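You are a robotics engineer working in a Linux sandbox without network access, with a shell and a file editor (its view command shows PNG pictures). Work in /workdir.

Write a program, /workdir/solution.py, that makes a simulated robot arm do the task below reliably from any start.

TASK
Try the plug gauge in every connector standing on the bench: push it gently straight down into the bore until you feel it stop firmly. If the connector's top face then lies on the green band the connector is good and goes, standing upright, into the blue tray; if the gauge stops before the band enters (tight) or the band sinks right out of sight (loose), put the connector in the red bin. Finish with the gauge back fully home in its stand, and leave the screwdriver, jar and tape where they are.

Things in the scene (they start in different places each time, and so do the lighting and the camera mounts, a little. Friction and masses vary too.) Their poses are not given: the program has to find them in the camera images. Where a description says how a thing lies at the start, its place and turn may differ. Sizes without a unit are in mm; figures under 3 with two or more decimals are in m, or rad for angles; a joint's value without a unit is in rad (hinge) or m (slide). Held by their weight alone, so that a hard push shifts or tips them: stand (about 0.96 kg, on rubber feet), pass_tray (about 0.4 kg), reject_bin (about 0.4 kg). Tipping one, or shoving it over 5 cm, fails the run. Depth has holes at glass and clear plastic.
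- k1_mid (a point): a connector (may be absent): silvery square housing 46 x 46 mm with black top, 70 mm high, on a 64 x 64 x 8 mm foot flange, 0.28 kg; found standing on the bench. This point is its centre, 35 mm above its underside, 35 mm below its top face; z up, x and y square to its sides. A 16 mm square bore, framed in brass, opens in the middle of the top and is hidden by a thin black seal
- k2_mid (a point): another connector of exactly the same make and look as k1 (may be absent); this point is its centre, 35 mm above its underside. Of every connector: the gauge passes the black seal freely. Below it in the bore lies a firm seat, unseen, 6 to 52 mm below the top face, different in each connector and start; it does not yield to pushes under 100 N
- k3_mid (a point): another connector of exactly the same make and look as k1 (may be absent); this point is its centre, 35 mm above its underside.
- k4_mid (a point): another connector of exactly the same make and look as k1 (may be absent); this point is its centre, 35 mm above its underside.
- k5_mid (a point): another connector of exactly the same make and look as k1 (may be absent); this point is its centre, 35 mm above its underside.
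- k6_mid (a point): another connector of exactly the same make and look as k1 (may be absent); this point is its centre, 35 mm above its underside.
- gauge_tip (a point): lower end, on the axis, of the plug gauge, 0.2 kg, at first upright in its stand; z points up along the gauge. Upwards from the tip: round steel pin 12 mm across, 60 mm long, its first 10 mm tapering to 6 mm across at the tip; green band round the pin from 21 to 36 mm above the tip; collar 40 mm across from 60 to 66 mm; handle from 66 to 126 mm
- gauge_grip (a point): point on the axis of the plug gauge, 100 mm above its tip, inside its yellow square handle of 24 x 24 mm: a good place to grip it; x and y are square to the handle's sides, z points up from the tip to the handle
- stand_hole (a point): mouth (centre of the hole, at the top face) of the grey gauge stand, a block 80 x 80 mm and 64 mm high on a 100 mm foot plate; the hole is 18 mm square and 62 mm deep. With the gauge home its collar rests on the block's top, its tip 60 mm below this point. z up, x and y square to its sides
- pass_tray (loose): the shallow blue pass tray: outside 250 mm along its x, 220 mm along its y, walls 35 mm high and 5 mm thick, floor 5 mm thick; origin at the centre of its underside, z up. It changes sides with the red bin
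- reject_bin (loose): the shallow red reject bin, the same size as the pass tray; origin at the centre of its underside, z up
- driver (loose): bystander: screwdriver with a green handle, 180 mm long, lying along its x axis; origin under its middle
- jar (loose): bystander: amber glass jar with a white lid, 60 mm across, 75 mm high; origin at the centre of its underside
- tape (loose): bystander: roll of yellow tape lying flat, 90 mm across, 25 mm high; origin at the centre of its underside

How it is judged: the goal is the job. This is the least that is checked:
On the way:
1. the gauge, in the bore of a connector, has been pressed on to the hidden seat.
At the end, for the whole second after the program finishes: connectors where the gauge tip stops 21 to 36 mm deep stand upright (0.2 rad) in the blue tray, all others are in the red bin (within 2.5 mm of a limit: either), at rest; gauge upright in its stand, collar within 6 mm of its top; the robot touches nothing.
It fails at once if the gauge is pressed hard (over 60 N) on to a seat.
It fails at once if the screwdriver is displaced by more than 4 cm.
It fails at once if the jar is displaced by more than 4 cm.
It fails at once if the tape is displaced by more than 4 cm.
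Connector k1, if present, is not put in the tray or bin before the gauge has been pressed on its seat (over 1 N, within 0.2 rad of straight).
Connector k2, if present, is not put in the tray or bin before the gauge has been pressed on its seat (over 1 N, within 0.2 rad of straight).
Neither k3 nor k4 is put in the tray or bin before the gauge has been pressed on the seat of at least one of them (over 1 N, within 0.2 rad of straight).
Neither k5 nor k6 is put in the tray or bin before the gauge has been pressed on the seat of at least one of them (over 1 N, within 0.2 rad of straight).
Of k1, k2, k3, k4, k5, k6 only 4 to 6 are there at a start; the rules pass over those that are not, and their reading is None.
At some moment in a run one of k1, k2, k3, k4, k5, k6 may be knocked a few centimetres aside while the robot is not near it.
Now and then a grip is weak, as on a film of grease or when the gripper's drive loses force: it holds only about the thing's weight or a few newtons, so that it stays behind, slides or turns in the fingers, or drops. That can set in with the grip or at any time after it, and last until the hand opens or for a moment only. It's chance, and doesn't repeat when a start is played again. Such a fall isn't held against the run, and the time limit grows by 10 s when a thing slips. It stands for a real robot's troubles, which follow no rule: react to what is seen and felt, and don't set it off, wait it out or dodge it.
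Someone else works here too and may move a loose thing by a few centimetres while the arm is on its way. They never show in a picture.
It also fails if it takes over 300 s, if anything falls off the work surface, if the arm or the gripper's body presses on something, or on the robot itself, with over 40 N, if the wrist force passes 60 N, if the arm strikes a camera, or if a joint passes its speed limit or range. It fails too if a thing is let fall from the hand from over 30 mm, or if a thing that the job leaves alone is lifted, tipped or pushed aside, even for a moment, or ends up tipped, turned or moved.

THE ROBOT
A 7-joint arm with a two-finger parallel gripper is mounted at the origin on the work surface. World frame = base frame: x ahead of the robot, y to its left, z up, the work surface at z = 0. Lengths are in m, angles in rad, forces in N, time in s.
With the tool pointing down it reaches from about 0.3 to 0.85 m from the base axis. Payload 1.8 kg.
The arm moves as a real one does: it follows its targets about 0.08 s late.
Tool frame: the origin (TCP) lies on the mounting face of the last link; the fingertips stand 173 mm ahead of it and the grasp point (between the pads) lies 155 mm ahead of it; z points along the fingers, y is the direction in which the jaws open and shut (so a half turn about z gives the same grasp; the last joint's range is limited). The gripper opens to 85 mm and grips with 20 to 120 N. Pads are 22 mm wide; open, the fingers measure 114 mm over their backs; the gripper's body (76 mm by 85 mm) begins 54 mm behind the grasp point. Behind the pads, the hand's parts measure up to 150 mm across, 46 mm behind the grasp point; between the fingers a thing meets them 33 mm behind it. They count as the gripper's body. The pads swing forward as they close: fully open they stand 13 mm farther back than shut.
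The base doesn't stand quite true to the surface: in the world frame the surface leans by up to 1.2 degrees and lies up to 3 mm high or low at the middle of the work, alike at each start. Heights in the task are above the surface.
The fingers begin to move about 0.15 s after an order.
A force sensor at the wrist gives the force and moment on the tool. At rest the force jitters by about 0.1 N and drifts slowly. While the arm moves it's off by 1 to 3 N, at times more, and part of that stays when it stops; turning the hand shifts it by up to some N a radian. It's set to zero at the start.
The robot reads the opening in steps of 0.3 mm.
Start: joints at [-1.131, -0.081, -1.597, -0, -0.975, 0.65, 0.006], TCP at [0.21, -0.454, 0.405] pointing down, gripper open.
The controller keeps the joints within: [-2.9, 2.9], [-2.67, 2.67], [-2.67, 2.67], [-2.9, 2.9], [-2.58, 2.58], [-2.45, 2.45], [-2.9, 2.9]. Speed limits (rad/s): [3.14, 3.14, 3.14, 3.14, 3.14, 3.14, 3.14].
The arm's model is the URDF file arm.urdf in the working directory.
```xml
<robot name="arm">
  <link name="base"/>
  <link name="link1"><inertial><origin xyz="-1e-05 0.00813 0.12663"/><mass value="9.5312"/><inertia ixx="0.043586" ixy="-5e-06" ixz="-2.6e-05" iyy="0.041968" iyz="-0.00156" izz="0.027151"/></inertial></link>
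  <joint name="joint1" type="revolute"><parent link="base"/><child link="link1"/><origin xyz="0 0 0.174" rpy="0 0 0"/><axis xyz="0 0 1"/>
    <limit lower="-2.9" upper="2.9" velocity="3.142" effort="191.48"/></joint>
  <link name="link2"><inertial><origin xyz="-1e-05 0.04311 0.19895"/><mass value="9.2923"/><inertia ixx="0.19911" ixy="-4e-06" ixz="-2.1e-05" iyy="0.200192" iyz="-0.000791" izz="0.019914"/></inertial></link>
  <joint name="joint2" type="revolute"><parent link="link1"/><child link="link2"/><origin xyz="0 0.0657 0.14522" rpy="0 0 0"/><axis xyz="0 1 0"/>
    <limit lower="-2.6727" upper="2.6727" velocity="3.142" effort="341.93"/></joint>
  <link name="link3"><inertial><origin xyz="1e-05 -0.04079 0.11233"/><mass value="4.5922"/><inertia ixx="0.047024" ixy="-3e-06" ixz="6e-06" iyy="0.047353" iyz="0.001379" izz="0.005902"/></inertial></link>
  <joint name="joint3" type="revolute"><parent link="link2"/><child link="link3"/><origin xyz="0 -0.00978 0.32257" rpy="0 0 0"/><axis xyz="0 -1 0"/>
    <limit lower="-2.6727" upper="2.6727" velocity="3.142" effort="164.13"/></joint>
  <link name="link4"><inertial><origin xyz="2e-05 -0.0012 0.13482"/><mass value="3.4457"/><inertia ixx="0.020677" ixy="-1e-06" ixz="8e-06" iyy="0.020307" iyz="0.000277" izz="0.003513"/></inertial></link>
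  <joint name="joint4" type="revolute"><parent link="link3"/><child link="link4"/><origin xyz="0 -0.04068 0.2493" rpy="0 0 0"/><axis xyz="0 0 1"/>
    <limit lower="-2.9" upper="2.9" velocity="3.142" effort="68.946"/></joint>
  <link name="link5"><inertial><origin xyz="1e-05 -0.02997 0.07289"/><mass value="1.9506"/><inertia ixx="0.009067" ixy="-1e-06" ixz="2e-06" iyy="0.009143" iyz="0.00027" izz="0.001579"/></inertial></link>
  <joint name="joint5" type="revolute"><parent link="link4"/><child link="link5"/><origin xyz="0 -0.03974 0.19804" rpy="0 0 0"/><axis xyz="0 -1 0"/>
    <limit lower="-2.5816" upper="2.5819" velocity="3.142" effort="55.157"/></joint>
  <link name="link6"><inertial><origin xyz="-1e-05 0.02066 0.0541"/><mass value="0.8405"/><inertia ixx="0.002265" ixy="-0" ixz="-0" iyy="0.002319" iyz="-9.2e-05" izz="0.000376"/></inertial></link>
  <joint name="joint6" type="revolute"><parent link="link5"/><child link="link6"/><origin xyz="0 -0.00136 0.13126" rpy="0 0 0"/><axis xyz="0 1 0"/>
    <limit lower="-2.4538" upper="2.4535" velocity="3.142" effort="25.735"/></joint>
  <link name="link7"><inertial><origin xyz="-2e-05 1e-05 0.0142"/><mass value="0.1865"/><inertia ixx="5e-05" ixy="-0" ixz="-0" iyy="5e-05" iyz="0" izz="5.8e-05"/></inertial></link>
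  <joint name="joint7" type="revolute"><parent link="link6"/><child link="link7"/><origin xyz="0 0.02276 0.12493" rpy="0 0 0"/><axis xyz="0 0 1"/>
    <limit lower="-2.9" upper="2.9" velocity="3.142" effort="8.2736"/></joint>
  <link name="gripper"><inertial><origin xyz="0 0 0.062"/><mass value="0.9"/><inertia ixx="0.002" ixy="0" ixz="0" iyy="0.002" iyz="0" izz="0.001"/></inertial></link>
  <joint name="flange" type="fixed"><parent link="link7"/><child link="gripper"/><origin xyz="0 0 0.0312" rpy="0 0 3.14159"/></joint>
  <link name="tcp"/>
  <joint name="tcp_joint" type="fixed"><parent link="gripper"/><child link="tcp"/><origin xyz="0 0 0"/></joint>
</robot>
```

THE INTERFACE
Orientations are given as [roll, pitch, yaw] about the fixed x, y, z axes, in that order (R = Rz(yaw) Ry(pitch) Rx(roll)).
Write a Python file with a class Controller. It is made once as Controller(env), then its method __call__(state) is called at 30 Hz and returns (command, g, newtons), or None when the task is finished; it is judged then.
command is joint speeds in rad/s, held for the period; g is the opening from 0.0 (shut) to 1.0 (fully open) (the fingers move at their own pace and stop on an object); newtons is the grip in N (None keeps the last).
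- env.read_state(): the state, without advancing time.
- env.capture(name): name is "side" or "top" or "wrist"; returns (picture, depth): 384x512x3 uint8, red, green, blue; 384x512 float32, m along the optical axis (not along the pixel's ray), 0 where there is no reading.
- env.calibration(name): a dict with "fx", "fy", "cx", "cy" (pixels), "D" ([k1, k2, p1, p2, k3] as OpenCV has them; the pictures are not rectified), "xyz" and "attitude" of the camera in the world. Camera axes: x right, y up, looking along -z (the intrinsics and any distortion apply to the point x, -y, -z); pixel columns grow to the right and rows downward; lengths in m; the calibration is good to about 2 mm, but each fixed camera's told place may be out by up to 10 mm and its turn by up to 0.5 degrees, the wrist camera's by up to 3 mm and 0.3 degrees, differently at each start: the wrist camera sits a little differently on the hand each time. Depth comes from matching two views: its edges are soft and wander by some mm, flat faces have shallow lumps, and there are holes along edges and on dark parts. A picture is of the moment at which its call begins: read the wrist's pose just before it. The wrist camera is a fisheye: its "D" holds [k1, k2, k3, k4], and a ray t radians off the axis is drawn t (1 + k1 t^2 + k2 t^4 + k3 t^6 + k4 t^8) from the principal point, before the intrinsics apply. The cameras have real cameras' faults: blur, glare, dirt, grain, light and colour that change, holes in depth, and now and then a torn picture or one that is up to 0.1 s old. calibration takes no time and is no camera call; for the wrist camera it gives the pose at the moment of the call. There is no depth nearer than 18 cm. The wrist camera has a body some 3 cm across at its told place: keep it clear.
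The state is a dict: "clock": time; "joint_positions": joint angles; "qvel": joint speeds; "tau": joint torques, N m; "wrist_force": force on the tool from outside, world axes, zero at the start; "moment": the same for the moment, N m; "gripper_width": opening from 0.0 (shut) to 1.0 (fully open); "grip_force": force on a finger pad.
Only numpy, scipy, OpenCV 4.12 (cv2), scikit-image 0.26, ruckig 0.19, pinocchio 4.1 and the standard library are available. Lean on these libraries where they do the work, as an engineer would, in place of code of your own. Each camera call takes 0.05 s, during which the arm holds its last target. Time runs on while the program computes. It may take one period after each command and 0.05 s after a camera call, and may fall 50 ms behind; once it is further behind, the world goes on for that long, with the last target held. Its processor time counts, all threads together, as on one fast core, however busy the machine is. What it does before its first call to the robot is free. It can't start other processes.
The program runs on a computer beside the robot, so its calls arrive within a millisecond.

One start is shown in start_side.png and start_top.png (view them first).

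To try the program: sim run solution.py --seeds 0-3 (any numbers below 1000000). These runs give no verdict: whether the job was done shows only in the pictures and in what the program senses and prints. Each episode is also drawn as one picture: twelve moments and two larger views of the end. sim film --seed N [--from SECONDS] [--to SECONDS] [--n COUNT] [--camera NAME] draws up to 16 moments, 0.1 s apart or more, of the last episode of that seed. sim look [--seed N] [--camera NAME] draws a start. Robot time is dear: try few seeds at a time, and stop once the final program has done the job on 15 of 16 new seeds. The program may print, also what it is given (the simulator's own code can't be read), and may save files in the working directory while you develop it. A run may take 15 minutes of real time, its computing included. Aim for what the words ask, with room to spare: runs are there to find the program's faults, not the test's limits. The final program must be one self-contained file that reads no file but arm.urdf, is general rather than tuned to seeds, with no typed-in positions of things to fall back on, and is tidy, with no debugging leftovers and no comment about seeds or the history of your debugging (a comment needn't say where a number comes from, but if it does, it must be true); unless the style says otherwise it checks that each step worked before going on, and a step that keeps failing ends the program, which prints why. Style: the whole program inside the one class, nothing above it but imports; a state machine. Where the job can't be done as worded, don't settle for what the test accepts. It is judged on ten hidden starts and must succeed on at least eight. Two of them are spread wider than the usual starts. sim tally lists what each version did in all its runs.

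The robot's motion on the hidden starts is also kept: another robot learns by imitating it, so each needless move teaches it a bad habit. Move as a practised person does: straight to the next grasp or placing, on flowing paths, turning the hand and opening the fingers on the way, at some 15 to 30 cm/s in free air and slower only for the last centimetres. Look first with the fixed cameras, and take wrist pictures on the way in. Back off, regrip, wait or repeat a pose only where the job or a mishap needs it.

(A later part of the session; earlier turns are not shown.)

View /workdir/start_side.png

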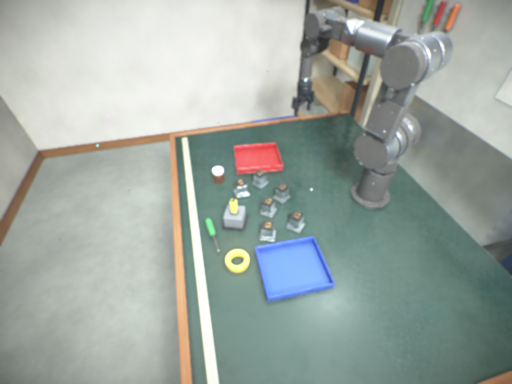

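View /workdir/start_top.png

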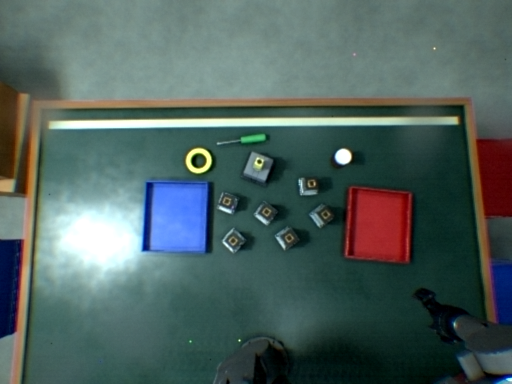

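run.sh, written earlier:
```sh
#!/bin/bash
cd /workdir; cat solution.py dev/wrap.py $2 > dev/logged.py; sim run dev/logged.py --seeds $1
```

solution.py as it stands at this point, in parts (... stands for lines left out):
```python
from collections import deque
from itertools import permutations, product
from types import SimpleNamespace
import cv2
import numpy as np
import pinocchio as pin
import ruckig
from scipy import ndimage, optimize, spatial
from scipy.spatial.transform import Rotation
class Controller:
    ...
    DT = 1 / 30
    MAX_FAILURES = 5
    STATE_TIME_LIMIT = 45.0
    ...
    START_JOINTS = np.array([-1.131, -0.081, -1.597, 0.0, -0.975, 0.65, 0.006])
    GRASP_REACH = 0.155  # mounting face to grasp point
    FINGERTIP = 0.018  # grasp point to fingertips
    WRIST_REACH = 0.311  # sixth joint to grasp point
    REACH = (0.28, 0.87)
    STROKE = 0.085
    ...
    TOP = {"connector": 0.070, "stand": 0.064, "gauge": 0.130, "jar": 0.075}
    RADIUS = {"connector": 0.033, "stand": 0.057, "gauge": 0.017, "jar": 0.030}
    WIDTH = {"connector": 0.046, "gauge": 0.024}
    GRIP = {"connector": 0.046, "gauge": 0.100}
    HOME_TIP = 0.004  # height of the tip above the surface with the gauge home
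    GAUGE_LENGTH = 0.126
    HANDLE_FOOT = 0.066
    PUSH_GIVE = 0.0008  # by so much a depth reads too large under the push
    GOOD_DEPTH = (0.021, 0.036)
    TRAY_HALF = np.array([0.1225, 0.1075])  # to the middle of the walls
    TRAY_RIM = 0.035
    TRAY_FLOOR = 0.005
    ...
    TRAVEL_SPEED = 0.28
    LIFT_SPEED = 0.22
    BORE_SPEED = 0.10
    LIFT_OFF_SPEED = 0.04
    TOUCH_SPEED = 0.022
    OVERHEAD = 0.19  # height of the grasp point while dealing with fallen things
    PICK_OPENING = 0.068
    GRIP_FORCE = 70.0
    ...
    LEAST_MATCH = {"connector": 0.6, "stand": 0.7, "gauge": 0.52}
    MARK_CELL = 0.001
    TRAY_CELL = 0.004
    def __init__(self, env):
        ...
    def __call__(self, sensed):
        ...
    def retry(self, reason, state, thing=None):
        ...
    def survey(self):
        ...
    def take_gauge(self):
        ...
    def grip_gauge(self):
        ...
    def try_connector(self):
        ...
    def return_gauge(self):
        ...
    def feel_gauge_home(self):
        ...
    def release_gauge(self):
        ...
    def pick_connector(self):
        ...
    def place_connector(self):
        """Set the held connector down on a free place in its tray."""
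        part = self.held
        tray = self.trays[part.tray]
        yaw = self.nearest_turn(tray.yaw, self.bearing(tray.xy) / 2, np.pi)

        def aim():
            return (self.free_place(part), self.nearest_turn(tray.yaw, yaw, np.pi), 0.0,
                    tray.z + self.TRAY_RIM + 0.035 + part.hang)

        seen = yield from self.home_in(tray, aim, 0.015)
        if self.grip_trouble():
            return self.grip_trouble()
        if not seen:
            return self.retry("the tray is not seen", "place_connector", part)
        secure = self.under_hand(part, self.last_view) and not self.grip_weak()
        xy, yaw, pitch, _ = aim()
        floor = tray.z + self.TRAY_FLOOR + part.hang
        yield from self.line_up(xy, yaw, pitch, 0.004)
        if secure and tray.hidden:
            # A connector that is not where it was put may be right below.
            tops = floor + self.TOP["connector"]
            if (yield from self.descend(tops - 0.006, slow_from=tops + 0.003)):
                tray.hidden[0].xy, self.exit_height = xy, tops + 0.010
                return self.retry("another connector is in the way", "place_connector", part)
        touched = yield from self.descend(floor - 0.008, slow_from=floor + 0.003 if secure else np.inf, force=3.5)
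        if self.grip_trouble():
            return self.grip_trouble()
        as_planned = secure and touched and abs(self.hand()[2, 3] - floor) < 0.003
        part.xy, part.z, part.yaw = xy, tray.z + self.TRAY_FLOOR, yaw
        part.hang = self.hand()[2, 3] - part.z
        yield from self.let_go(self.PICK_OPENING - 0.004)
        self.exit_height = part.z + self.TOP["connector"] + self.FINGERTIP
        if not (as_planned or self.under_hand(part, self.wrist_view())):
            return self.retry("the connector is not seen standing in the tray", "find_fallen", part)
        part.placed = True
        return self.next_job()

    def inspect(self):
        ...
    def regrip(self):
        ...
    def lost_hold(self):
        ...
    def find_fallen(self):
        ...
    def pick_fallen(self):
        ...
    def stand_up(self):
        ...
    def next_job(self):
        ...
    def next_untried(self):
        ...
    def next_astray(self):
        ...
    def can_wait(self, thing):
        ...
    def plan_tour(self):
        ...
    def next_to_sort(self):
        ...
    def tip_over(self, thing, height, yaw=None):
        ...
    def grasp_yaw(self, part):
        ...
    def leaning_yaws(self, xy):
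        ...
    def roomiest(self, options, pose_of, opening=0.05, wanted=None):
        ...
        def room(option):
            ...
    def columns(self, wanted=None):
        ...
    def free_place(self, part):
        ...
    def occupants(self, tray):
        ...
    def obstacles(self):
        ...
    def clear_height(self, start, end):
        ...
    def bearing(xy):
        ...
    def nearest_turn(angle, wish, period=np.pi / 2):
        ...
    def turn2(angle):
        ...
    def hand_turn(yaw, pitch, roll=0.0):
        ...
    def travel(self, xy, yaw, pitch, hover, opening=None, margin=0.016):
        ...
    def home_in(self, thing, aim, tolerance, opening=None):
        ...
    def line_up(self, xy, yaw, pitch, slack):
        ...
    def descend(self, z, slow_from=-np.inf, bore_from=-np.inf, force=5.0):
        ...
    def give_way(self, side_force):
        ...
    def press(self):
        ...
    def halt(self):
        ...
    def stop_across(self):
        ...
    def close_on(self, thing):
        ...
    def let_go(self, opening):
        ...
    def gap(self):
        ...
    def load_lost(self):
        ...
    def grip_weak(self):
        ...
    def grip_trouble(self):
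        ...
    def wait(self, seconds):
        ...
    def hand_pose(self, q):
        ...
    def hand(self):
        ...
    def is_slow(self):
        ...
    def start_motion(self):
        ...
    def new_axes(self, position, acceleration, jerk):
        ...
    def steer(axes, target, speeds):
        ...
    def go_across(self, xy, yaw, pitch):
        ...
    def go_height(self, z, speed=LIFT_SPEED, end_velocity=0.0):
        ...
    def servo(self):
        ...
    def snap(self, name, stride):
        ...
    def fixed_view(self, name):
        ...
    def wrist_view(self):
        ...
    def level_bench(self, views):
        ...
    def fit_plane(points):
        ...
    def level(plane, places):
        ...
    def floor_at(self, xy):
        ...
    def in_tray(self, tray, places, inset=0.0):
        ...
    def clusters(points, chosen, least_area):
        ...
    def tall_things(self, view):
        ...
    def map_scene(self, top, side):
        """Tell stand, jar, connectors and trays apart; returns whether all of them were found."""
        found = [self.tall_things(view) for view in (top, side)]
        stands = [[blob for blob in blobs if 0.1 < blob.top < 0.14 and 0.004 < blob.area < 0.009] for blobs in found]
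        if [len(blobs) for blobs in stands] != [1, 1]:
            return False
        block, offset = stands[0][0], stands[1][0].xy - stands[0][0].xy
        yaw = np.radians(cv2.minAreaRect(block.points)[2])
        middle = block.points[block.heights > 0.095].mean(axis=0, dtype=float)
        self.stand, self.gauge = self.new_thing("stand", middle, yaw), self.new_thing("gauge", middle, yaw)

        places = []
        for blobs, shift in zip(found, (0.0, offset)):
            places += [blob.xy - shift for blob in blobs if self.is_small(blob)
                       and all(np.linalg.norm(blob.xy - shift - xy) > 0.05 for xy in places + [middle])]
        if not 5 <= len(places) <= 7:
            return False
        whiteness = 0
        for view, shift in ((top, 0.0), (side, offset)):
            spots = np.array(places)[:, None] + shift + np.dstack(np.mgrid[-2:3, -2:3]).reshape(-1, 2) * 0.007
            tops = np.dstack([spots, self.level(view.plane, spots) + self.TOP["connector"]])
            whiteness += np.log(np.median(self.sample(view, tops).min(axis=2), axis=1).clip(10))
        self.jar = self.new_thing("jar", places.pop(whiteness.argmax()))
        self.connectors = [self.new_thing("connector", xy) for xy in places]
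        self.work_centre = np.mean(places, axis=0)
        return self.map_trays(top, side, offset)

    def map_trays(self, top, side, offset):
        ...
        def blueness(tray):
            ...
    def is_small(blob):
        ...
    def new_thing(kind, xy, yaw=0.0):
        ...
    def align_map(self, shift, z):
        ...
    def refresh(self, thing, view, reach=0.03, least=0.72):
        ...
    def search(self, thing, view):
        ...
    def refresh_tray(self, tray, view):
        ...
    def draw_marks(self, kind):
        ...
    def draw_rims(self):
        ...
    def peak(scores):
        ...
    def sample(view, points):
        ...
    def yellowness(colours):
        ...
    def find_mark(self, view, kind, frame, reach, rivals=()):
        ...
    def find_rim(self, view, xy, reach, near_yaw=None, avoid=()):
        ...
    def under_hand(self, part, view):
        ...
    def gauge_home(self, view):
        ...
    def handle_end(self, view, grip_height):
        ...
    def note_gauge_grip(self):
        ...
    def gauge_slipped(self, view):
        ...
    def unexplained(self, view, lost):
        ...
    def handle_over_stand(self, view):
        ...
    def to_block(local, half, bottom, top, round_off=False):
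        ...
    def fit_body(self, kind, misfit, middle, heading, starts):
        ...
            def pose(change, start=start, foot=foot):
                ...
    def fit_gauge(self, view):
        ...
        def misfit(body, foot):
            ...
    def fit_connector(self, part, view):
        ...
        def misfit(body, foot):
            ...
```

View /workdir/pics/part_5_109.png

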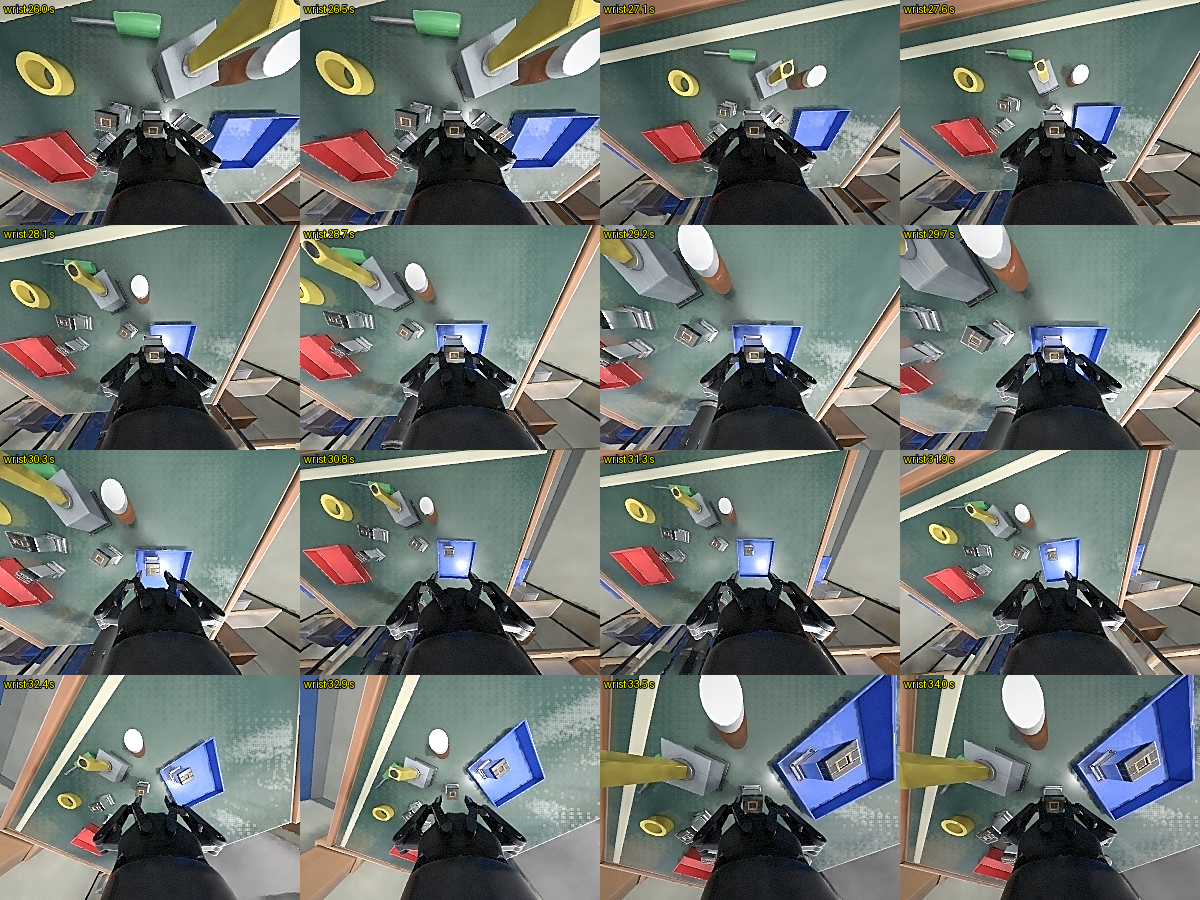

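```bash
cd /workdir && cat dev/run.sh; ls dev data | head -80; cat dev/show.py
```

```text
#!/bin/bash
cd /workdir; cat solution.py dev/wrap.py $2 > dev/logged.py; sim run dev/logged.py --seeds $1
data:
p0_0.pkl
p0_1.pkl
p1_2.pkl
p1_3.pkl
r_20066657.pkl
r_20294598.pkl
r_20463451.pkl
r_20511774.pkl
r_20512093.pkl
r_20519300.pkl
r_20520777.pkl
r_20531943.pkl
r_20562838.pkl
r_20899528
r_20904868
r_20908193
r_20911247
r_20964182
r_21130908
r_21138606
r_21139476
r_21140514
r_21205678
r_21206178
r_21206501
r_21293750
r_21294941
r_21298078
r_21365840
r_21366031
r_21366527
r_21367267
r_21385943
r_21511048
r_21511900
r_21512534
r_21535132
r_21614166
r_21615799
r_21622427
r_21632897
r_21658123
r_21665239
r_21668669
r_21672257
r_21798233
r_21800127
r_21808066
r_21834988
r_21863618
r_21863632

dev:
a0.py
a1.py
a10.py
a11.py
a12.py
a2.py
a3.py
a4.py
a5.py
a6.py
a7.py
a8.py
a9.py
brief.sh
drop_b.py
drop_c.py
drop_d.py
drop_g.py
e1.py
e10.py
e11.py
e12.py
e13.py
e14.py
e15.py
e2.py
from rp import *
import glob,os,sys
fn=sys.argv[1] if sys.argv[1]!='-' else max(glob.glob('data/r_*'),key=os.path.getmtime)
t0,t1=map(float,sys.argv[2:4]);step=int(sys.argv[4]) if len(sys.argv)>4 else 1
log,caps,B=load(fn)
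if step:
  for st,r,s,ref,tr in log[::step]:
    t=st['clock']
    if t0<t<t1:
        T=B@fk(st['joint_positions']);g=T[:3,3]+.155*T[:3,2]
        print('%.2f'%t,s[:8],(g*1e3).round(1),((g-[ref[0],ref[1],ref[5]])*1e3).round(1),st['wrist_force'].round(1),round(st['gripper_width']*85,1),round(st['grip_force'],1))
I=[]
for c in caps:
    if t0<c[1]['clock']<t1:
        im=c[3][...,::-1].copy();cv2.putText(im,'%.1f %s'%(c[1]['clock'],c[5]),(5,15),0,.5,(255,0,255));I.append(im)
        if len(sys.argv)>5: I.append(hcol(c[2],c[4]))
if I: cv2.imwrite('pics/a.png',grid(I[:16],4))
```

```bash
cd /workdir && dev/run.sh 109 && python dev/show.py - 27.5 30.2 1
```

```text
seed 109: ran (54.98 s, 0.13 s of it while the program computed)
  peaks (forces smoothed over 0.04 s; joint_speed as a share of its limit): {'wrist_N': 14.09, 'joint_speed': 0.45}
  printed:
    Connector at [ 0.533 -0.172]: seat 14.3 mm deep, red.
    Connector at [ 0.568 -0.059]: seat 29.0 mm deep, blue.
    Connector at [0.492 0.125]: seat 24.1 mm deep, blue.
    Connector at [0.603 0.041]: seat 17.9 mm deep, red.
    Done: every connector is gauged and sorted, and the gauge is home.
    log /workdir/data/r_22124358
seed 109 drawn, picture: /workdir/pics/film_64_109.png
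1 run
27.52 place_co [566.2 -61.  122.3] [  3.1   6.2 -14.2] [ 1.4 -0.1 -1.4] 45.1 74.2
27.55 place_co [566.  -61.7 128.2] [  4.    9.  -11.6] [ 0.6 -0.  -1.5] 45.1 74.2
27.58 place_co [565.5 -63.3 133.5] [ 5.  11.7 -8.8] [ 1.4  0.1 -1.9] 45.1 74.2
27.62 place_co [564.8 -65.9 137.9] [ 5.9 14.1 -6.1] [ 1.4  0.1 -2.1] 45.1 74.2
27.65 place_co [563.7 -69.4 141.4] [ 6.7 16.5 -3.6] [ 0.9 -0.6 -1.7] 45.1 74.2
27.68 place_co [562.3 -73.6 144. ] [ 7.5 18.9 -1.7] [ 1.3  0.4 -1.4] 45.1 74.2
27.72 place_co [560.5 -78.5 145.7] [ 8.1 21.3 -0.2] [ 0.8  0.  -2.3] 45.1 74.2
27.75 place_co [558.8 -84.4 147.2] [ 8.9 23.3  1.3] [ 0.3 -0.4 -2.8] 45.1 74.2
27.78 place_co [557.6 -91.2 148.8] [10.4 24.8  2.9] [ 0.4 -0.1 -2.6] 45.1 74.2
27.82 place_co [556.3 -98.8 150.1] [12.  25.8  4.1] [ 1.4 -1.4 -2.3] 45.1 74.2
27.85 place_co [ 554.3 -106.8  150.7] [12.9 26.6  4.6] [ 1.7 -0.1 -1.8] 45.1 74.2
27.88 place_co [ 551.3 -115.2  150.7] [12.8 27.1  4.1] [ 1.2 -0.7 -2.1] 45.1 74.2
27.92 place_co [ 547.7 -123.8  150.3] [12.1 27.4  2.9] [ 0.8 -0.6 -2.7] 45.1 74.2
27.95 place_co [ 544.  -132.6  149.9] [11.3 27.4  1.7] [ 0.9 -0.8 -2.8] 45.1 74.2
27.98 place_co [ 540.4 -141.6  149.9] [10.6 27.3  0.7] [-0.1 -0.9 -3.6] 45.1 74.2
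28.02 place_co [ 537.  -150.6  150.3] [10.1 27.2  0.3] [ 0.3 -0.8 -3.9] 45.1 74.2
28.05 place_co [ 533.8 -159.6  151.1] [ 9.9 27.1  0.6] [ 0.2 -1.4 -3.9] 45.1 74.2
28.08 place_co [ 530.8 -168.6  152.2] [ 9.7 26.9  1.6] [-0.2 -0.4 -3.4] 45.1 74.2
28.12 place_co [ 527.8 -177.6  153.2] [ 9.7 26.8  3.1] [ 0.7 -1.1 -2. ] 45.1 74.2
28.15 place_co [ 524.7 -186.6  153.9] [ 9.4 26.7  4.6] [ 0.5 -2.1 -1.5] 45.1 74.2
28.18 place_co [ 521.4 -195.4  154.1] [ 9.  26.7  5.7] [ 0.4 -1.9 -1.3] 45.1 74.2
28.22 place_co [ 518.1 -204.2  153.7] [ 8.7 26.8  6.3] [ 0.5 -2.1 -2.5] 45.1 74.2
28.25 place_co [ 514.9 -212.9  153.2] [ 8.4 27.   6.7] [ 0.3 -0.9 -3.1] 45.1 74.2
28.28 place_co [ 511.8 -221.6  153.1] [ 8.1 27.2  7.3] [ 0.6 -0.6 -2.7] 45.1 74.2
28.32 place_co [ 509.1 -230.5  153. ] [ 8.4 27.1  7.6] [ 0.5 -0.2 -1. ] 45.1 74.2
28.35 place_co [ 506.5 -239.5  152.3] [ 8.7 26.9  6.9] [ 2.1 -0.5 -0.5] 45.1 74.2
28.38 place_co [ 502.9 -248.1  150.7] [ 8.  27.1  5.3] [ 1.8 -0.6 -1.4] 45.1 74.2
28.42 place_co [ 498.7 -256.2  148.9] [ 6.5 27.7  3.5] [ 0.8 -0.5 -2.8] 45.1 74.2
28.45 place_co [ 494.4 -264.3  147.6] [ 5.  27.9  2.2] [-0.2 -0.6 -2.7] 45.1 74.2
28.48 place_co [ 490.9 -272.8  147.1] [ 4.1 27.4  1.8] [ 0.1 -0.9 -2.3] 45.1 74.2
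28.52 place_co [ 488.3 -281.5  147.2] [ 3.9 25.9  1.9] [ 0.3 -0.9 -2.8] 45.1 74.2
28.55 place_co [ 486.1 -290.3  147.6] [ 3.8 23.7  2.2] [ 0.3 -1.3 -2.4] 45.1 74.2
28.58 place_co [ 483.8 -298.7  147.9] [ 3.5 21.1  2.5] [-0.2 -2.8 -2.2] 45.1 74.2
28.62 place_co [ 481.5 -306.5  148.1] [ 2.8 18.5  2.7] [-0.6 -2.5 -2.2] 45.1 74.2
28.65 place_co [ 479.2 -313.3  148. ] [ 1.9 15.9  2.9] [ 0.7 -3.  -2.1] 45.1 74.2
28.68 place_co [ 477.  -319.4  148. ] [ 0.8 13.3  3.3] [ 0.4 -2.9 -2. ] 45.1 74.2
28.72 place_co [ 475.1 -324.6  147.8] [-0.2 10.8  4. ] [-0.2 -2.5 -2.1] 45.1 74.2
28.75 place_co [ 473.7 -329.1  147.6] [-0.9  8.3  5.3] [-0.3 -2.4 -2. ] 45.1 74.2
28.78 place_co [ 473.  -332.9  147.2] [-1.2  5.8  7. ] [-0.  -1.7 -1.6] 45.1 74.2
28.82 place_co [ 472.9 -335.9  146.4] [-1.   3.6  8.9] [ 0.6 -2.8 -1.6] 45.1 74.2
28.85 place_co [ 472.8 -338.   145.1] [-1.   1.9 10.5] [ 1.  -2.8 -1.6] 45.1 74.2
28.88 place_co [ 472.5 -339.   143.1] [-1.3  1.  11.6] [ 0.6 -2.3 -1.3] 45.1 74.2
28.92 place_co [ 472.2 -339.4  140.7] [-1.5  0.7 12.4] [-0.4 -1.6 -2. ] 45.1 74.2
28.95 place_co [ 472.8 -339.9  138.2] [-1.   0.2 13. ] [-0.6 -1.6 -3.1] 45.1 74.2
28.98 place_co [ 474.2 -340.7  135.8] [ 0.4 -0.6 13.5] [ 0.1 -2.  -2.4] 45.1 74.2
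29.02 place_co [ 475.5 -341.3  133.2] [ 1.8 -1.3 13.3] [ 1.5 -2.2 -1.9] 45.1 74.2
29.10 place_co [ 474.7 -340.6  124.9] [ 1.  -0.7  6.8] [ 1.  -2.7 -3.4] 45.1 74.2
29.13 place_co [ 473.1 -339.5  122.4] [-0.6 -0.   5.6] [-1.  -1.3 -3.3] 45.1 74.2
29.17 place_co [ 472.4 -339.   120.7] [-1.2 -0.1  4.6] [-1.  -0.4 -2.9] 45.1 74.2
29.20 place_co [ 473.1 -339.3  119.4] [-0.5 -1.2  3.6] [ 0.4 -0.8 -2.9] 45.1 74.2
29.23 place_co [ 473.9 -339.8  118.1] [ 0.2 -2.4  2.4] [ 1.4 -1.6 -3. ] 45.1 74.2
29.27 place_co [ 473.7 -339.9  117. ] [ 0.1 -3.1  1.3] [ 0.6 -2.1 -3. ] 45.1 74.2
29.30 place_co [ 473.  -339.4  116.2] [-0.6 -3.   0.6] [ 0.1 -1.1 -2.6] 45.1 74.2
29.33 place_co [ 472.4 -338.8  115.6] [-1.3 -2.5  0.2] [-0.4 -1.  -2.5] 45.1 74.2
29.37 place_co [ 472.3 -338.2  114.9] [-1.3 -1.8  0.1] [ 0.3 -1.3 -2.9] 45.1 74.2
29.40 place_co [ 472.3 -337.6  114.2] [-1.3 -1.2  0.7] [ 0.8 -1.4 -2.6] 45.1 74.2
29.43 place_co [ 472.3 -337.1  113.8] [-1.3 -0.7  2.1] [ 0.2 -1.5 -2.2] 45.1 74.2
29.47 place_co [ 472.3 -336.9  113.6] [-1.3 -0.6  4.4] [ 0.7 -1.4 -2.2] 45.1 74.2
29.50 place_co [ 472.5 -337.   113.3] [-1.1 -0.7  7.5] [ 0.5 -1.1 -2.1] 45.1 74.2
29.53 place_co [ 473.  -337.3  112.7] [-0.6 -0.9 11. ] [ 0.3 -1.4 -1.6] 45.1 74.2
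29.57 place_co [ 473.9 -337.7  111.7] [ 0.3 -1.3 14.5] [ 0.1 -1.3 -1.2] 45.1 74.2
29.60 place_co [ 474.9 -338.2  109.6] [ 1.3 -1.8 17.3] [ 0.2 -1.4 -1. ] 45.1 74.2
29.63 place_co [ 475.6 -338.4  106.1] [ 1.9 -2.  18.9] [ 1.  -2.  -1.3] 45.1 74.2
29.67 place_co [ 475.6 -338.3  101.5] [ 2.  -1.9 19.4] [ 1.1 -2.  -1.5] 45.1 74.2
29.70 place_co [ 474.9 -337.7   95.8] [ 1.3 -1.3 18.8] [ 0.3 -1.9 -1.8] 45.1 74.2
29.73 place_co [ 474.  -337.    89.7] [ 0.3 -0.6 17.5] [ 0.2 -1.7 -2.4] 45.1 74.2
29.77 place_co [ 473.1 -336.2   83.5] [-0.5  0.1 15.7] [ 0.5 -1.2 -3.3] 45.1 74.2
29.80 place_co [ 472.4 -335.7   77.5] [-1.2  0.7 13.6] [-0.  -2.2 -2.9] 45.1 74.2
29.83 place_co [ 472.  -335.4   72. ] [-1.6  1.  11.3] [ 0.6 -2.2 -3.1] 45.1 74.2
29.87 place_co [ 471.9 -335.2   67.1] [-1.7  1.1  8.8] [ 0.2 -2.3 -3.1] 45.1 74.2
29.90 place_co [ 471.9 -335.2   62.9] [-1.7  1.2  6.4] [-0.1 -2.  -3.5] 45.1 74.2
29.93 place_co [ 471.9 -335.2   59.5] [-1.7  1.2  4.3] [ 0.2 -1.6 -3.2] 45.1 74.2
29.97 place_co [ 471.9 -335.2   56.8] [-1.7  1.2  2.7] [-0.3 -1.4 -3.6] 45.1 74.2
30.00 place_co [ 472.  -335.2   55. ] [-1.6  1.2  1.6] [ 0.2 -1.4 -3. ] 45.1 74.2
30.03 place_co [ 472.3 -335.4   54. ] [-1.3  1.   1.3] [ 0.2 -1.4 -2.9] 45.1 74.2
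30.07 place_co [ 472.7 -335.7   53.4] [-0.9  0.7  1.5] [ 0.2 -1.7 -3. ] 45.1 74.2
30.10 place_co [ 473.3 -336.    53.2] [-0.3  0.4  2. ] [ 0.5 -1.4 -2.5] 45.1 74.2
30.13 place_co [ 473.8 -336.3   53.1] [0.2 0.  2.6] [ 0.7 -1.5 -2.5] 45.1 74.2
30.17 place_co [ 474.3 -336.7   52.9] [ 0.7 -0.3  3.2] [ 0.8 -1.6 -2.2] 45.1 74.2
```

```bash
cd /workdir && cat > dev/sv.py <<'EOF'

import pickle
_C = Controller
class Controller(_C):
    def survey(self):
        top, side = self.fixed_view("top"), self.fixed_view("side")
        self.level_bench((top, side))
        ok = self.map_scene(top, side)
        for v in (top, side):
            print(' '.join('(%.0f,%.0f a%.0f t%.0f)' % (*b.xy*100, b.area*1e4, b.top*1e3) for b in self.tall_things(v)))
        if ok:
            c = np.array([p.xy for p in self.connectors])
            d = spatial.distance.pdist(c).min()
            print('ok', len(c), 'cc %.3f cs %.3f js %.3f cj %.3f' % (d, np.linalg.norm(c-self.stand.xy,axis=1).min(), np.linalg.norm(self.jar.xy-self.stand.xy), np.linalg.norm(c-self.jar.xy,axis=1).min()), 'jar', self.jar.xy.round(2), {k:(t.xy.round(2).tolist(), round(t.yaw,2)) for k,t in self.trays.items()})
        else: print('FAILED')
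        pickle.dump((top, side), open('data/sv_%d.pkl' % abs(hash(top.points[:50].tobytes()) % 10**6), 'wb'))
        return None
        yield
EOF
cat solution.py dev/sv.py > dev/survey_only.py; sim run dev/survey_only.py --seeds 200-215 | grep -v "peaks\|printed\|drawn"
```

```text
seed 200: ran (1.54 s, 0.14 s of it while the program computed)
    (39,-17 a19 t75) (42,-1 a16 t71) (44,10 a18 t73) (53,-5 a18 t72) (67,5 a56 t123) (67,-26 a18 t78)
    (39,-15 a12 t68) (43,2 a19 t68) (44,13 a15 t73) (54,-2 a21 t72) (68,8 a58 t124) (68,-24 a17 t78)
    ok 4 cc 0.111 cs 0.171 js 0.315 cj 0.257 jar [ 0.67 -0.26] {'red': ([0.41, 0.32], np.float64(-0.01)), 'blue': ([0.39, -0.37], np.float64(0.1))}
seed 201: ran (1.54 s, 0.14 s of it while the program computed)
    (39,-19 a21 t71) (46,-9 a17 t73) (50,9 a18 t71) (56,-20 a21 t72) (65,-4 a58 t125) (64,15 a16 t73) (76,-23 a21 t77)
    (40,-18 a11 t67) (47,-8 a17 t70) (51,10 a25 t71) (57,-18 a12 t69) (65,-2 a55 t119) (66,16 a23 t69) (77,-21 a15 t76)
    ok 5 cc 0.123 cs 0.184 js 0.219 cj 0.198 jar [ 0.76 -0.23] {'red': ([0.58, -0.39], np.float64(-0.02)), 'blue': ([0.37, 0.34], np.float64(0.11))}
seed 202: ran (1.54 s, 0.14 s of it while the program computed)
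    (43,-1 a17 t75) (42,14 a16 t72) (43,-14 a17 t72) (55,0 a16 t71) (58,-21 a18 t73) (60,16 a16 t69) (67,-7 a55 t125) (72,-30 a21 t78)
    (42,16 a18 t74) (43,-11 a23 t70) (43,1 a15 t73) (55,3 a21 t70) (58,-19 a17 t70) (60,18 a18 t71) (67,-5 a61 t116) (72,-27 a9 t76)
    ok 6 cc 0.120 cs 0.144 js 0.234 cj 0.160 jar [ 0.72 -0.3 ] {'red': ([0.38, -0.46], np.float64(0.01)), 'blue': ([0.43, 0.41], np.float64(0.04))}
seed 203: ran (1.54 s, 0.14 s of it while the program computed)
    (36,25 a18 t74) (42,11 a16 t72) (43,-8 a15 t73) (53,-14 a14 t71) (63,15 a57 t127) (73,-24 a21 t78)
    (36,25 a22 t71) (42,10 a21 t71) (42,-8 a19 t71) (52,-14 a15 t69) (63,15 a58 t123) (73,-25 a17 t75)
    ok 4 cc 0.122 cs 0.223 js 0.406 cj 0.227 jar [ 0.73 -0.24] {'red': ([0.56, 0.41], np.float64(0.06)), 'blue': ([0.51, -0.33], np.float64(3.1))}
seed 204: ran (1.55 s, 0.15 s of it while the program computed)
    (42,-12 a18 t73) (49,20 a21 t72) (49,-22 a16 t71) (50,4 a17 t72) (62,-24 a18 t73) (66,-9 a55 t128) (66,19 a17 t71) (71,-28 a23 t80)
    (41,-11 a22 t70) (48,21 a23 t71) (49,-21 a15 t73) (49,6 a15 t73) (61,-24 a15 t73) (66,-8 a57 t123) (66,20 a23 t73) (70,-27 a14 t76)
    ok 6 cc 0.123 cs 0.153 js 0.189 cj 0.098 jar [ 0.71 -0.28] {'red': ([0.57, 0.42], np.float64(-0.01)), 'blue': ([0.45, -0.46], np.float64(3.05))}
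seed 205: ran (1.54 s, 0.14 s of it while the program computed)
    (43,13 a19 t76) (47,-6 a15 t72) (52,-19 a14 t76) (59,11 a20 t75) (68,-1 a57 t130) (70,-22 a20 t80)
    (43,13 a25 t74) (48,-6 a21 t72) (52,-18 a17 t73) (59,12 a23 t71) (68,-0 a60 t120) (70,-21 a17 t73)
    ok 4 cc 0.130 cs 0.143 js 0.218 cj 0.185 jar [ 0.7  -0.22] {'red': ([0.49, 0.33], np.float64(3.09)), 'blue': ([0.58, -0.4], np.float64(3.09))}
seed 206: ran (1.56 s, 0.16 s of it while the program computed)
    (41,-18 a18 t71) (42,6 a12 t71) (45,17 a16 t75) (55,-16 a17 t76) (55,1 a17 t72) (61,15 a15 t74) (67,2 a64 t125) (72,-21 a19 t78)
    (41,-18 a13 t73) (43,6 a22 t74) (45,18 a21 t70) (55,-17 a18 t73) (56,1 a17 t73) (61,16 a20 t70) (67,1 a62 t122) (72,-22 a19 t76)
    ok 6 cc 0.114 cs 0.123 js 0.235 cj 0.180 jar [ 0.72 -0.21] {'red': ([0.46, 0.38], np.float64(0.11)), 'blue': ([0.45, -0.38], np.float64(0.01))}
seed 207: ran (1.54 s, 0.14 s of it while the program computed)
    (42,-11 a15 t75) (54,-5 a19 t73) (53,6 a18 t74) (65,-22 a19 t72) (66,0 a56 t122) (77,-27 a21 t78)
    (44,-10 a16 t68) (56,-5 a27 t71) (56,7 a17 t72) (67,-21 a14 t72) (68,2 a49 t119) (79,-27 a18 t80)
    ok 4 cc 0.110 cs 0.139 js 0.296 cj 0.133 jar [ 0.77 -0.27] {'red': ([0.5, 0.24], np.float64(0.04)), 'blue': ([0.46, -0.37], np.float64(3.08))}
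seed 208: ran (1.54 s, 0.14 s of it while the program computed)
    (37,-22 a18 t72) (45,20 a16 t75) (47,4 a18 t74) (48,-23 a19 t75) (49,-9 a19 t75) (61,-0 a54 t128) (59,13 a17 t73) (71,-27 a21 t81)
    (39,-21 a20 t71) (46,21 a22 t71) (49,4 a16 t69) (49,-23 a11 t73) (50,-9 a14 t73) (62,1 a58 t124) (60,13 a16 t71) (72,-26 a19 t81)
    ok 6 cc 0.108 cs 0.131 js 0.283 cj 0.232 jar [ 0.71 -0.27] {'red': ([0.53, 0.4], np.float64(0.0)), 'blue': ([0.37, -0.45], np.float64(0.09))}
seed 209: ran (1.53 s, 0.13 s of it while the program computed)
    (39,17 a14 t73) (43,-18 a15 t72) (46,-1 a15 t73) (55,-14 a18 t73) (57,20 a13 t71) (61,-3 a14 t73) (66,9 a61 t131) (74,-23 a19 t79)
    (39,18 a22 t73) (43,-17 a14 t75) (47,-0 a21 t75) (55,-13 a20 t71) (56,22 a19 t70) (61,-2 a23 t72) (66,10 a55 t123) (74,-22 a16 t78)
    ok 6 cc 0.123 cs 0.132 js 0.331 cj 0.212 jar [ 0.74 -0.23] {'red': ([0.43, -0.38], np.float64(3.04)), 'blue': ([0.4, 0.4], np.float64(-0.02))}
seed 210: ran (1.55 s, 0.15 s of it while the program computed)
    (41,10 a17 t74) (48,-11 a15 t73) (51,7 a19 t73) (52,20 a21 t71) (52,-23 a19 t78) (65,-8 a59 t124) (67,-21 a18 t75) (77,-29 a22 t78)
    (41,13 a18 t71) (48,-9 a23 t75) (52,8 a19 t72) (52,22 a18 t75) (53,-20 a13 t70) (66,-6 a54 t120) (67,-19 a16 t71) (78,-27 a16 t78)
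    ok 6 cc 0.106 cs 0.131 js 0.243 cj 0.133 jar [ 0.77 -0.29] {'red': ([0.55, -0.46], np.float64(3.06)), 'blue': ([0.52, 0.38], np.float64(-0.0))}
seed 211: ran (1.54 s, 0.14 s of it while the program computed)
    (42,17 a20 t75) (45,-10 a14 t71) (48,-20 a18 t73) (48,5 a21 t73) (52,15 a19 t75) (61,-1 a54 t125) (68,-26 a19 t80)
    (42,18 a17 t70) (45,-8 a18 t74) (47,-19 a16 t72) (49,6 a22 t71) (53,17 a18 t72) (61,0 a59 t117) (69,-25 a14 t76)
    ok 5 cc 0.098 cs 0.142 js 0.262 cj 0.216 jar [ 0.68 -0.26] {'red': ([0.49, 0.35], np.float64(3.04)), 'blue': ([0.43, -0.43], np.float64(3.02))}
seed 212: ran (1.56 s, 0.16 s of it while the program computed)
    (43,-4 a16 t72) (46,11 a19 t71) (52,-12 a18 t72) (60,6 a50 t128) (62,-7 a19 t72) (71,-19 a22 t81)
    (43,-3 a15 t72) (46,12 a21 t73) (52,-12 a17 t71) (61,8 a59 t124) (62,-5 a18 t72) (71,-18 a17 t73)
    ok 4 cc 0.119 cs 0.134 js 0.276 cj 0.152 jar [ 0.71 -0.19] {'red': ([0.46, -0.36], np.float64(3.1)), 'blue': ([0.52, 0.32], np.float64(3.11))}
seed 213: ran (1.57 s, 0.17 s of it while the program computed)
    (39,-15 a17 t73) (43,10 a18 t73) (54,-7 a18 t73) (55,7 a50 t128) (64,-22 a20 t72) (74,-29 a23 t79)
    (38,-16 a17 t71) (42,9 a22 t72) (53,-9 a16 t74) (55,5 a68 t122) (63,-23 a17 t73) (73,-30 a14 t78)
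    ok 4 cc 0.174 cs 0.126 js 0.400 cj 0.119 jar [ 0.74 -0.29] {'red': ([0.44, -0.39], np.float64(0.05)), 'blue': ([0.51, 0.41], np.float64(0.09))}
seed 214: ran (1.54 s, 0.14 s of it while the program computed)
    (40,17 a21 t74) (46,-12 a16 t74) (50,20 a20 t73) (51,-1 a17 t74) (67,6 a56 t126) (71,-25 a19 t78)
    (42,20 a22 t70) (48,-9 a23 t74) (52,22 a20 t71) (52,2 a21 t71) (69,8 a58 t119) (72,-23 a20 t73)
    ok 4 cc 0.104 cs 0.171 js 0.307 cj 0.280 jar [ 0.71 -0.25] {'red': ([0.37, -0.34], np.float64(0.08)), 'blue': ([0.53, 0.45], np.float64(3.09))}
seed 215: ran (1.54 s, 0.14 s of it while the program computed)
    (44,10 a16 t74) (46,-11 a17 t74) (61,3 a57 t127) (62,17 a14 t71) (64,-8 a17 t73) (66,-20 a17 t80)
    (47,11 a14 t72) (48,-11 a18 t75) (64,4 a53 t125) (64,19 a20 t74) (66,-7 a20 t72) (69,-19 a14 t74)
    ok 4 cc 0.186 cs 0.125 js 0.242 cj 0.117 jar [ 0.66 -0.2 ] {'red': ([0.42, 0.34], np.float64(-0.0)), 'blue': ([0.42, -0.43], np.float64(3.1))}
16 run
```

```bash
cd /workdir && cat > dev/e21.py <<'EOF'
s = open('solution.py').read()
def rep(a, b):
    global s
    assert s.count(a) == 1, (s.count(a), a)
    s = s.replace(a, b)
rep('''        as_planned = secure and touched and abs(self.hand()[2, 3] - floor) < 0.003
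''', '''        short_by = self.hand()[2, 3] - floor
        if secure and short_by > 0.012 and not self.grip_weak():
            self.exit_height = self.hand()[2, 3] + 0.010
            return self.retry("the connector is stopped above the tray's floor", "place_connector", part)
        as_planned = secure and touched and abs(short_by) < 0.005
''')
rep("0.004 < blob.area < 0.009]", "0.002 < blob.area < 0.012]")
open('solution.py', 'w').write(s)
EOF
python dev/e21.py && awk 'length>120{print FILENAME": "FNR}' solution.py; md5sum solution.py; sim run solution.py --seeds 300-305
```

```text
cd99df79c4ebf92d35cdb1711607f661  solution.py
seed 300: ran (80.38 s, 0.14 s of it while the program computed)
  peaks (forces smoothed over 0.04 s; joint_speed as a share of its limit): {'wrist_N': 12.31, 'joint_speed': 0.34}; upsets: ['k1 was moved 15 mm at 9.9 s']
  printed:
    Connector at [0.534 0.037]: seat 9.5 mm deep, red.
    Connector at [0.586 0.163]: seat 6.2 mm deep, red.
    Connector at [0.429 0.209]: seat 48.9 mm deep, red.
    Connector at [0.42  0.082]: seat 44.9 mm deep, red.
    Connector at [ 0.384 -0.221]: seat 18.3 mm deep, red.
    Connector at [ 0.506 -0.158]: seat 12.3 mm deep, red.
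    Done: every connector is gauged and sorted, and the gauge is home.
seed 301: ran (56.83 s, 0.13 s of it while the program computed)
  peaks (forces smoothed over 0.04 s; joint_speed as a share of its limit): {'wrist_N': 12.3, 'joint_speed': 0.41}; upsets: ['k1 was moved 23 mm at 1.7 s']
  printed:
    Connector at [0.417 0.097]: seat 18.6 mm deep, red.
    Connector at [ 0.444 -0.01 ]: seat 23.0 mm deep, blue.
    Connector at [ 0.55  -0.105]: seat 48.0 mm deep, red.
    Connector at [0.657 0.221]: seat 22.6 mm deep, blue.
    Done: every connector is gauged and sorted, and the gauge is home.
seed 302: ran (88.08 s, 0.15 s of it while the program computed)
  peaks (forces smoothed over 0.04 s; joint_speed as a share of its limit): {'wrist_N': 12.59, 'joint_speed': 0.31}; upsets: ['k1 was moved 35 mm at 6.4 s']
  printed:
    Connector at [0.531 0.051]: seat 38.1 mm deep, red.
    Connector at [0.508 0.22 ]: seat 47.0 mm deep, red.
    Connector at [0.383 0.101]: seat 17.7 mm deep, red.
    Connector at [ 0.45  -0.076]: seat 7.4 mm deep, red.
    Connector at [ 0.513 -0.244]: seat 36.1 mm deep, red.
    Connector at [ 0.55  -0.131]: seat 36.6 mm deep, red.
    Done: every connector is gauged and sorted, and the gauge is home.
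seed 303: ran (69.83 s, 0.13 s of it while the program computed)
  peaks (forces smoothed over 0.04 s; joint_speed as a share of its limit): {'wrist_N': 11.22, 'joint_speed': 0.51}; upsets: ['k4 knocked at 58.9 s']
  printed:
    Connector at [ 0.419 -0.24 ]: seat 33.3 mm deep, blue.
    Connector at [ 0.409 -0.114]: seat 38.9 mm deep, red.
    Connector at [ 0.475 -0.03 ]: seat 42.8 mm deep, red.
    Connector at [0.408 0.121]: seat 37.2 mm deep, red.
    Connector at [0.516 0.158]: seat 23.1 mm deep, blue.
    Done: every connector is gauged and sorted, and the gauge is home.
seed 304: ran (81.07 s, 0.13 s of it while the program computed)
  peaks (forces smoothed over 0.04 s; joint_speed as a share of its limit): {'wrist_N': 11.92, 'joint_speed': 0.58}
  printed:
    Connector at [ 0.516 -0.248]: seat 21.5 mm deep, blue.
    Connector at [ 0.396 -0.206]: seat 11.9 mm deep, red.
    Connector at [ 0.437 -0.04 ]: seat 21.4 mm deep, blue.
    Connector at [0.435 0.184]: seat 12.2 mm deep, red.
    Connector at [0.615 0.189]: seat 7.3 mm deep, red.
    Connector at [0.537 0.124]: seat 39.1 mm deep, red.
    Done: every connector is gauged and sorted, and the gauge is home.
seed 305: ran (63.82 s, 0.13 s of it while the program computed)
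  peaks (forces smoothed over 0.04 s; joint_speed as a share of its limit): {'wrist_N': 12.36, 'joint_speed': 0.48}; upsets: ['k1 was moved 32 mm at 3.3 s', 'k3 knocked at 19.4 s']
  printed:
    Connector at [0.597 0.072]: seat 37.0 mm deep, red.
    Connector at [0.545 0.211]: seat 13.9 mm deep, red.
    Connector at [0.452 0.048]: seat 40.9 mm deep, red.
    Connector at [ 0.397 -0.218]: seat 45.3 mm deep, red.
    Done: every connector is gauged and sorted, and the gauge is home.
seed 300 drawn, picture: /workdir/pics/film_86_300.png
seed 301 drawn, picture: /workdir/pics/film_86_301.png
seed 302 drawn, picture: /workdir/pics/film_86_302.png
seed 303 drawn, picture: /workdir/pics/film_86_303.png
seed 304 drawn, picture: /workdir/pics/film_86_304.png
seed 305 drawn, picture: /workdir/pics/film_86_305.png
6 run
```

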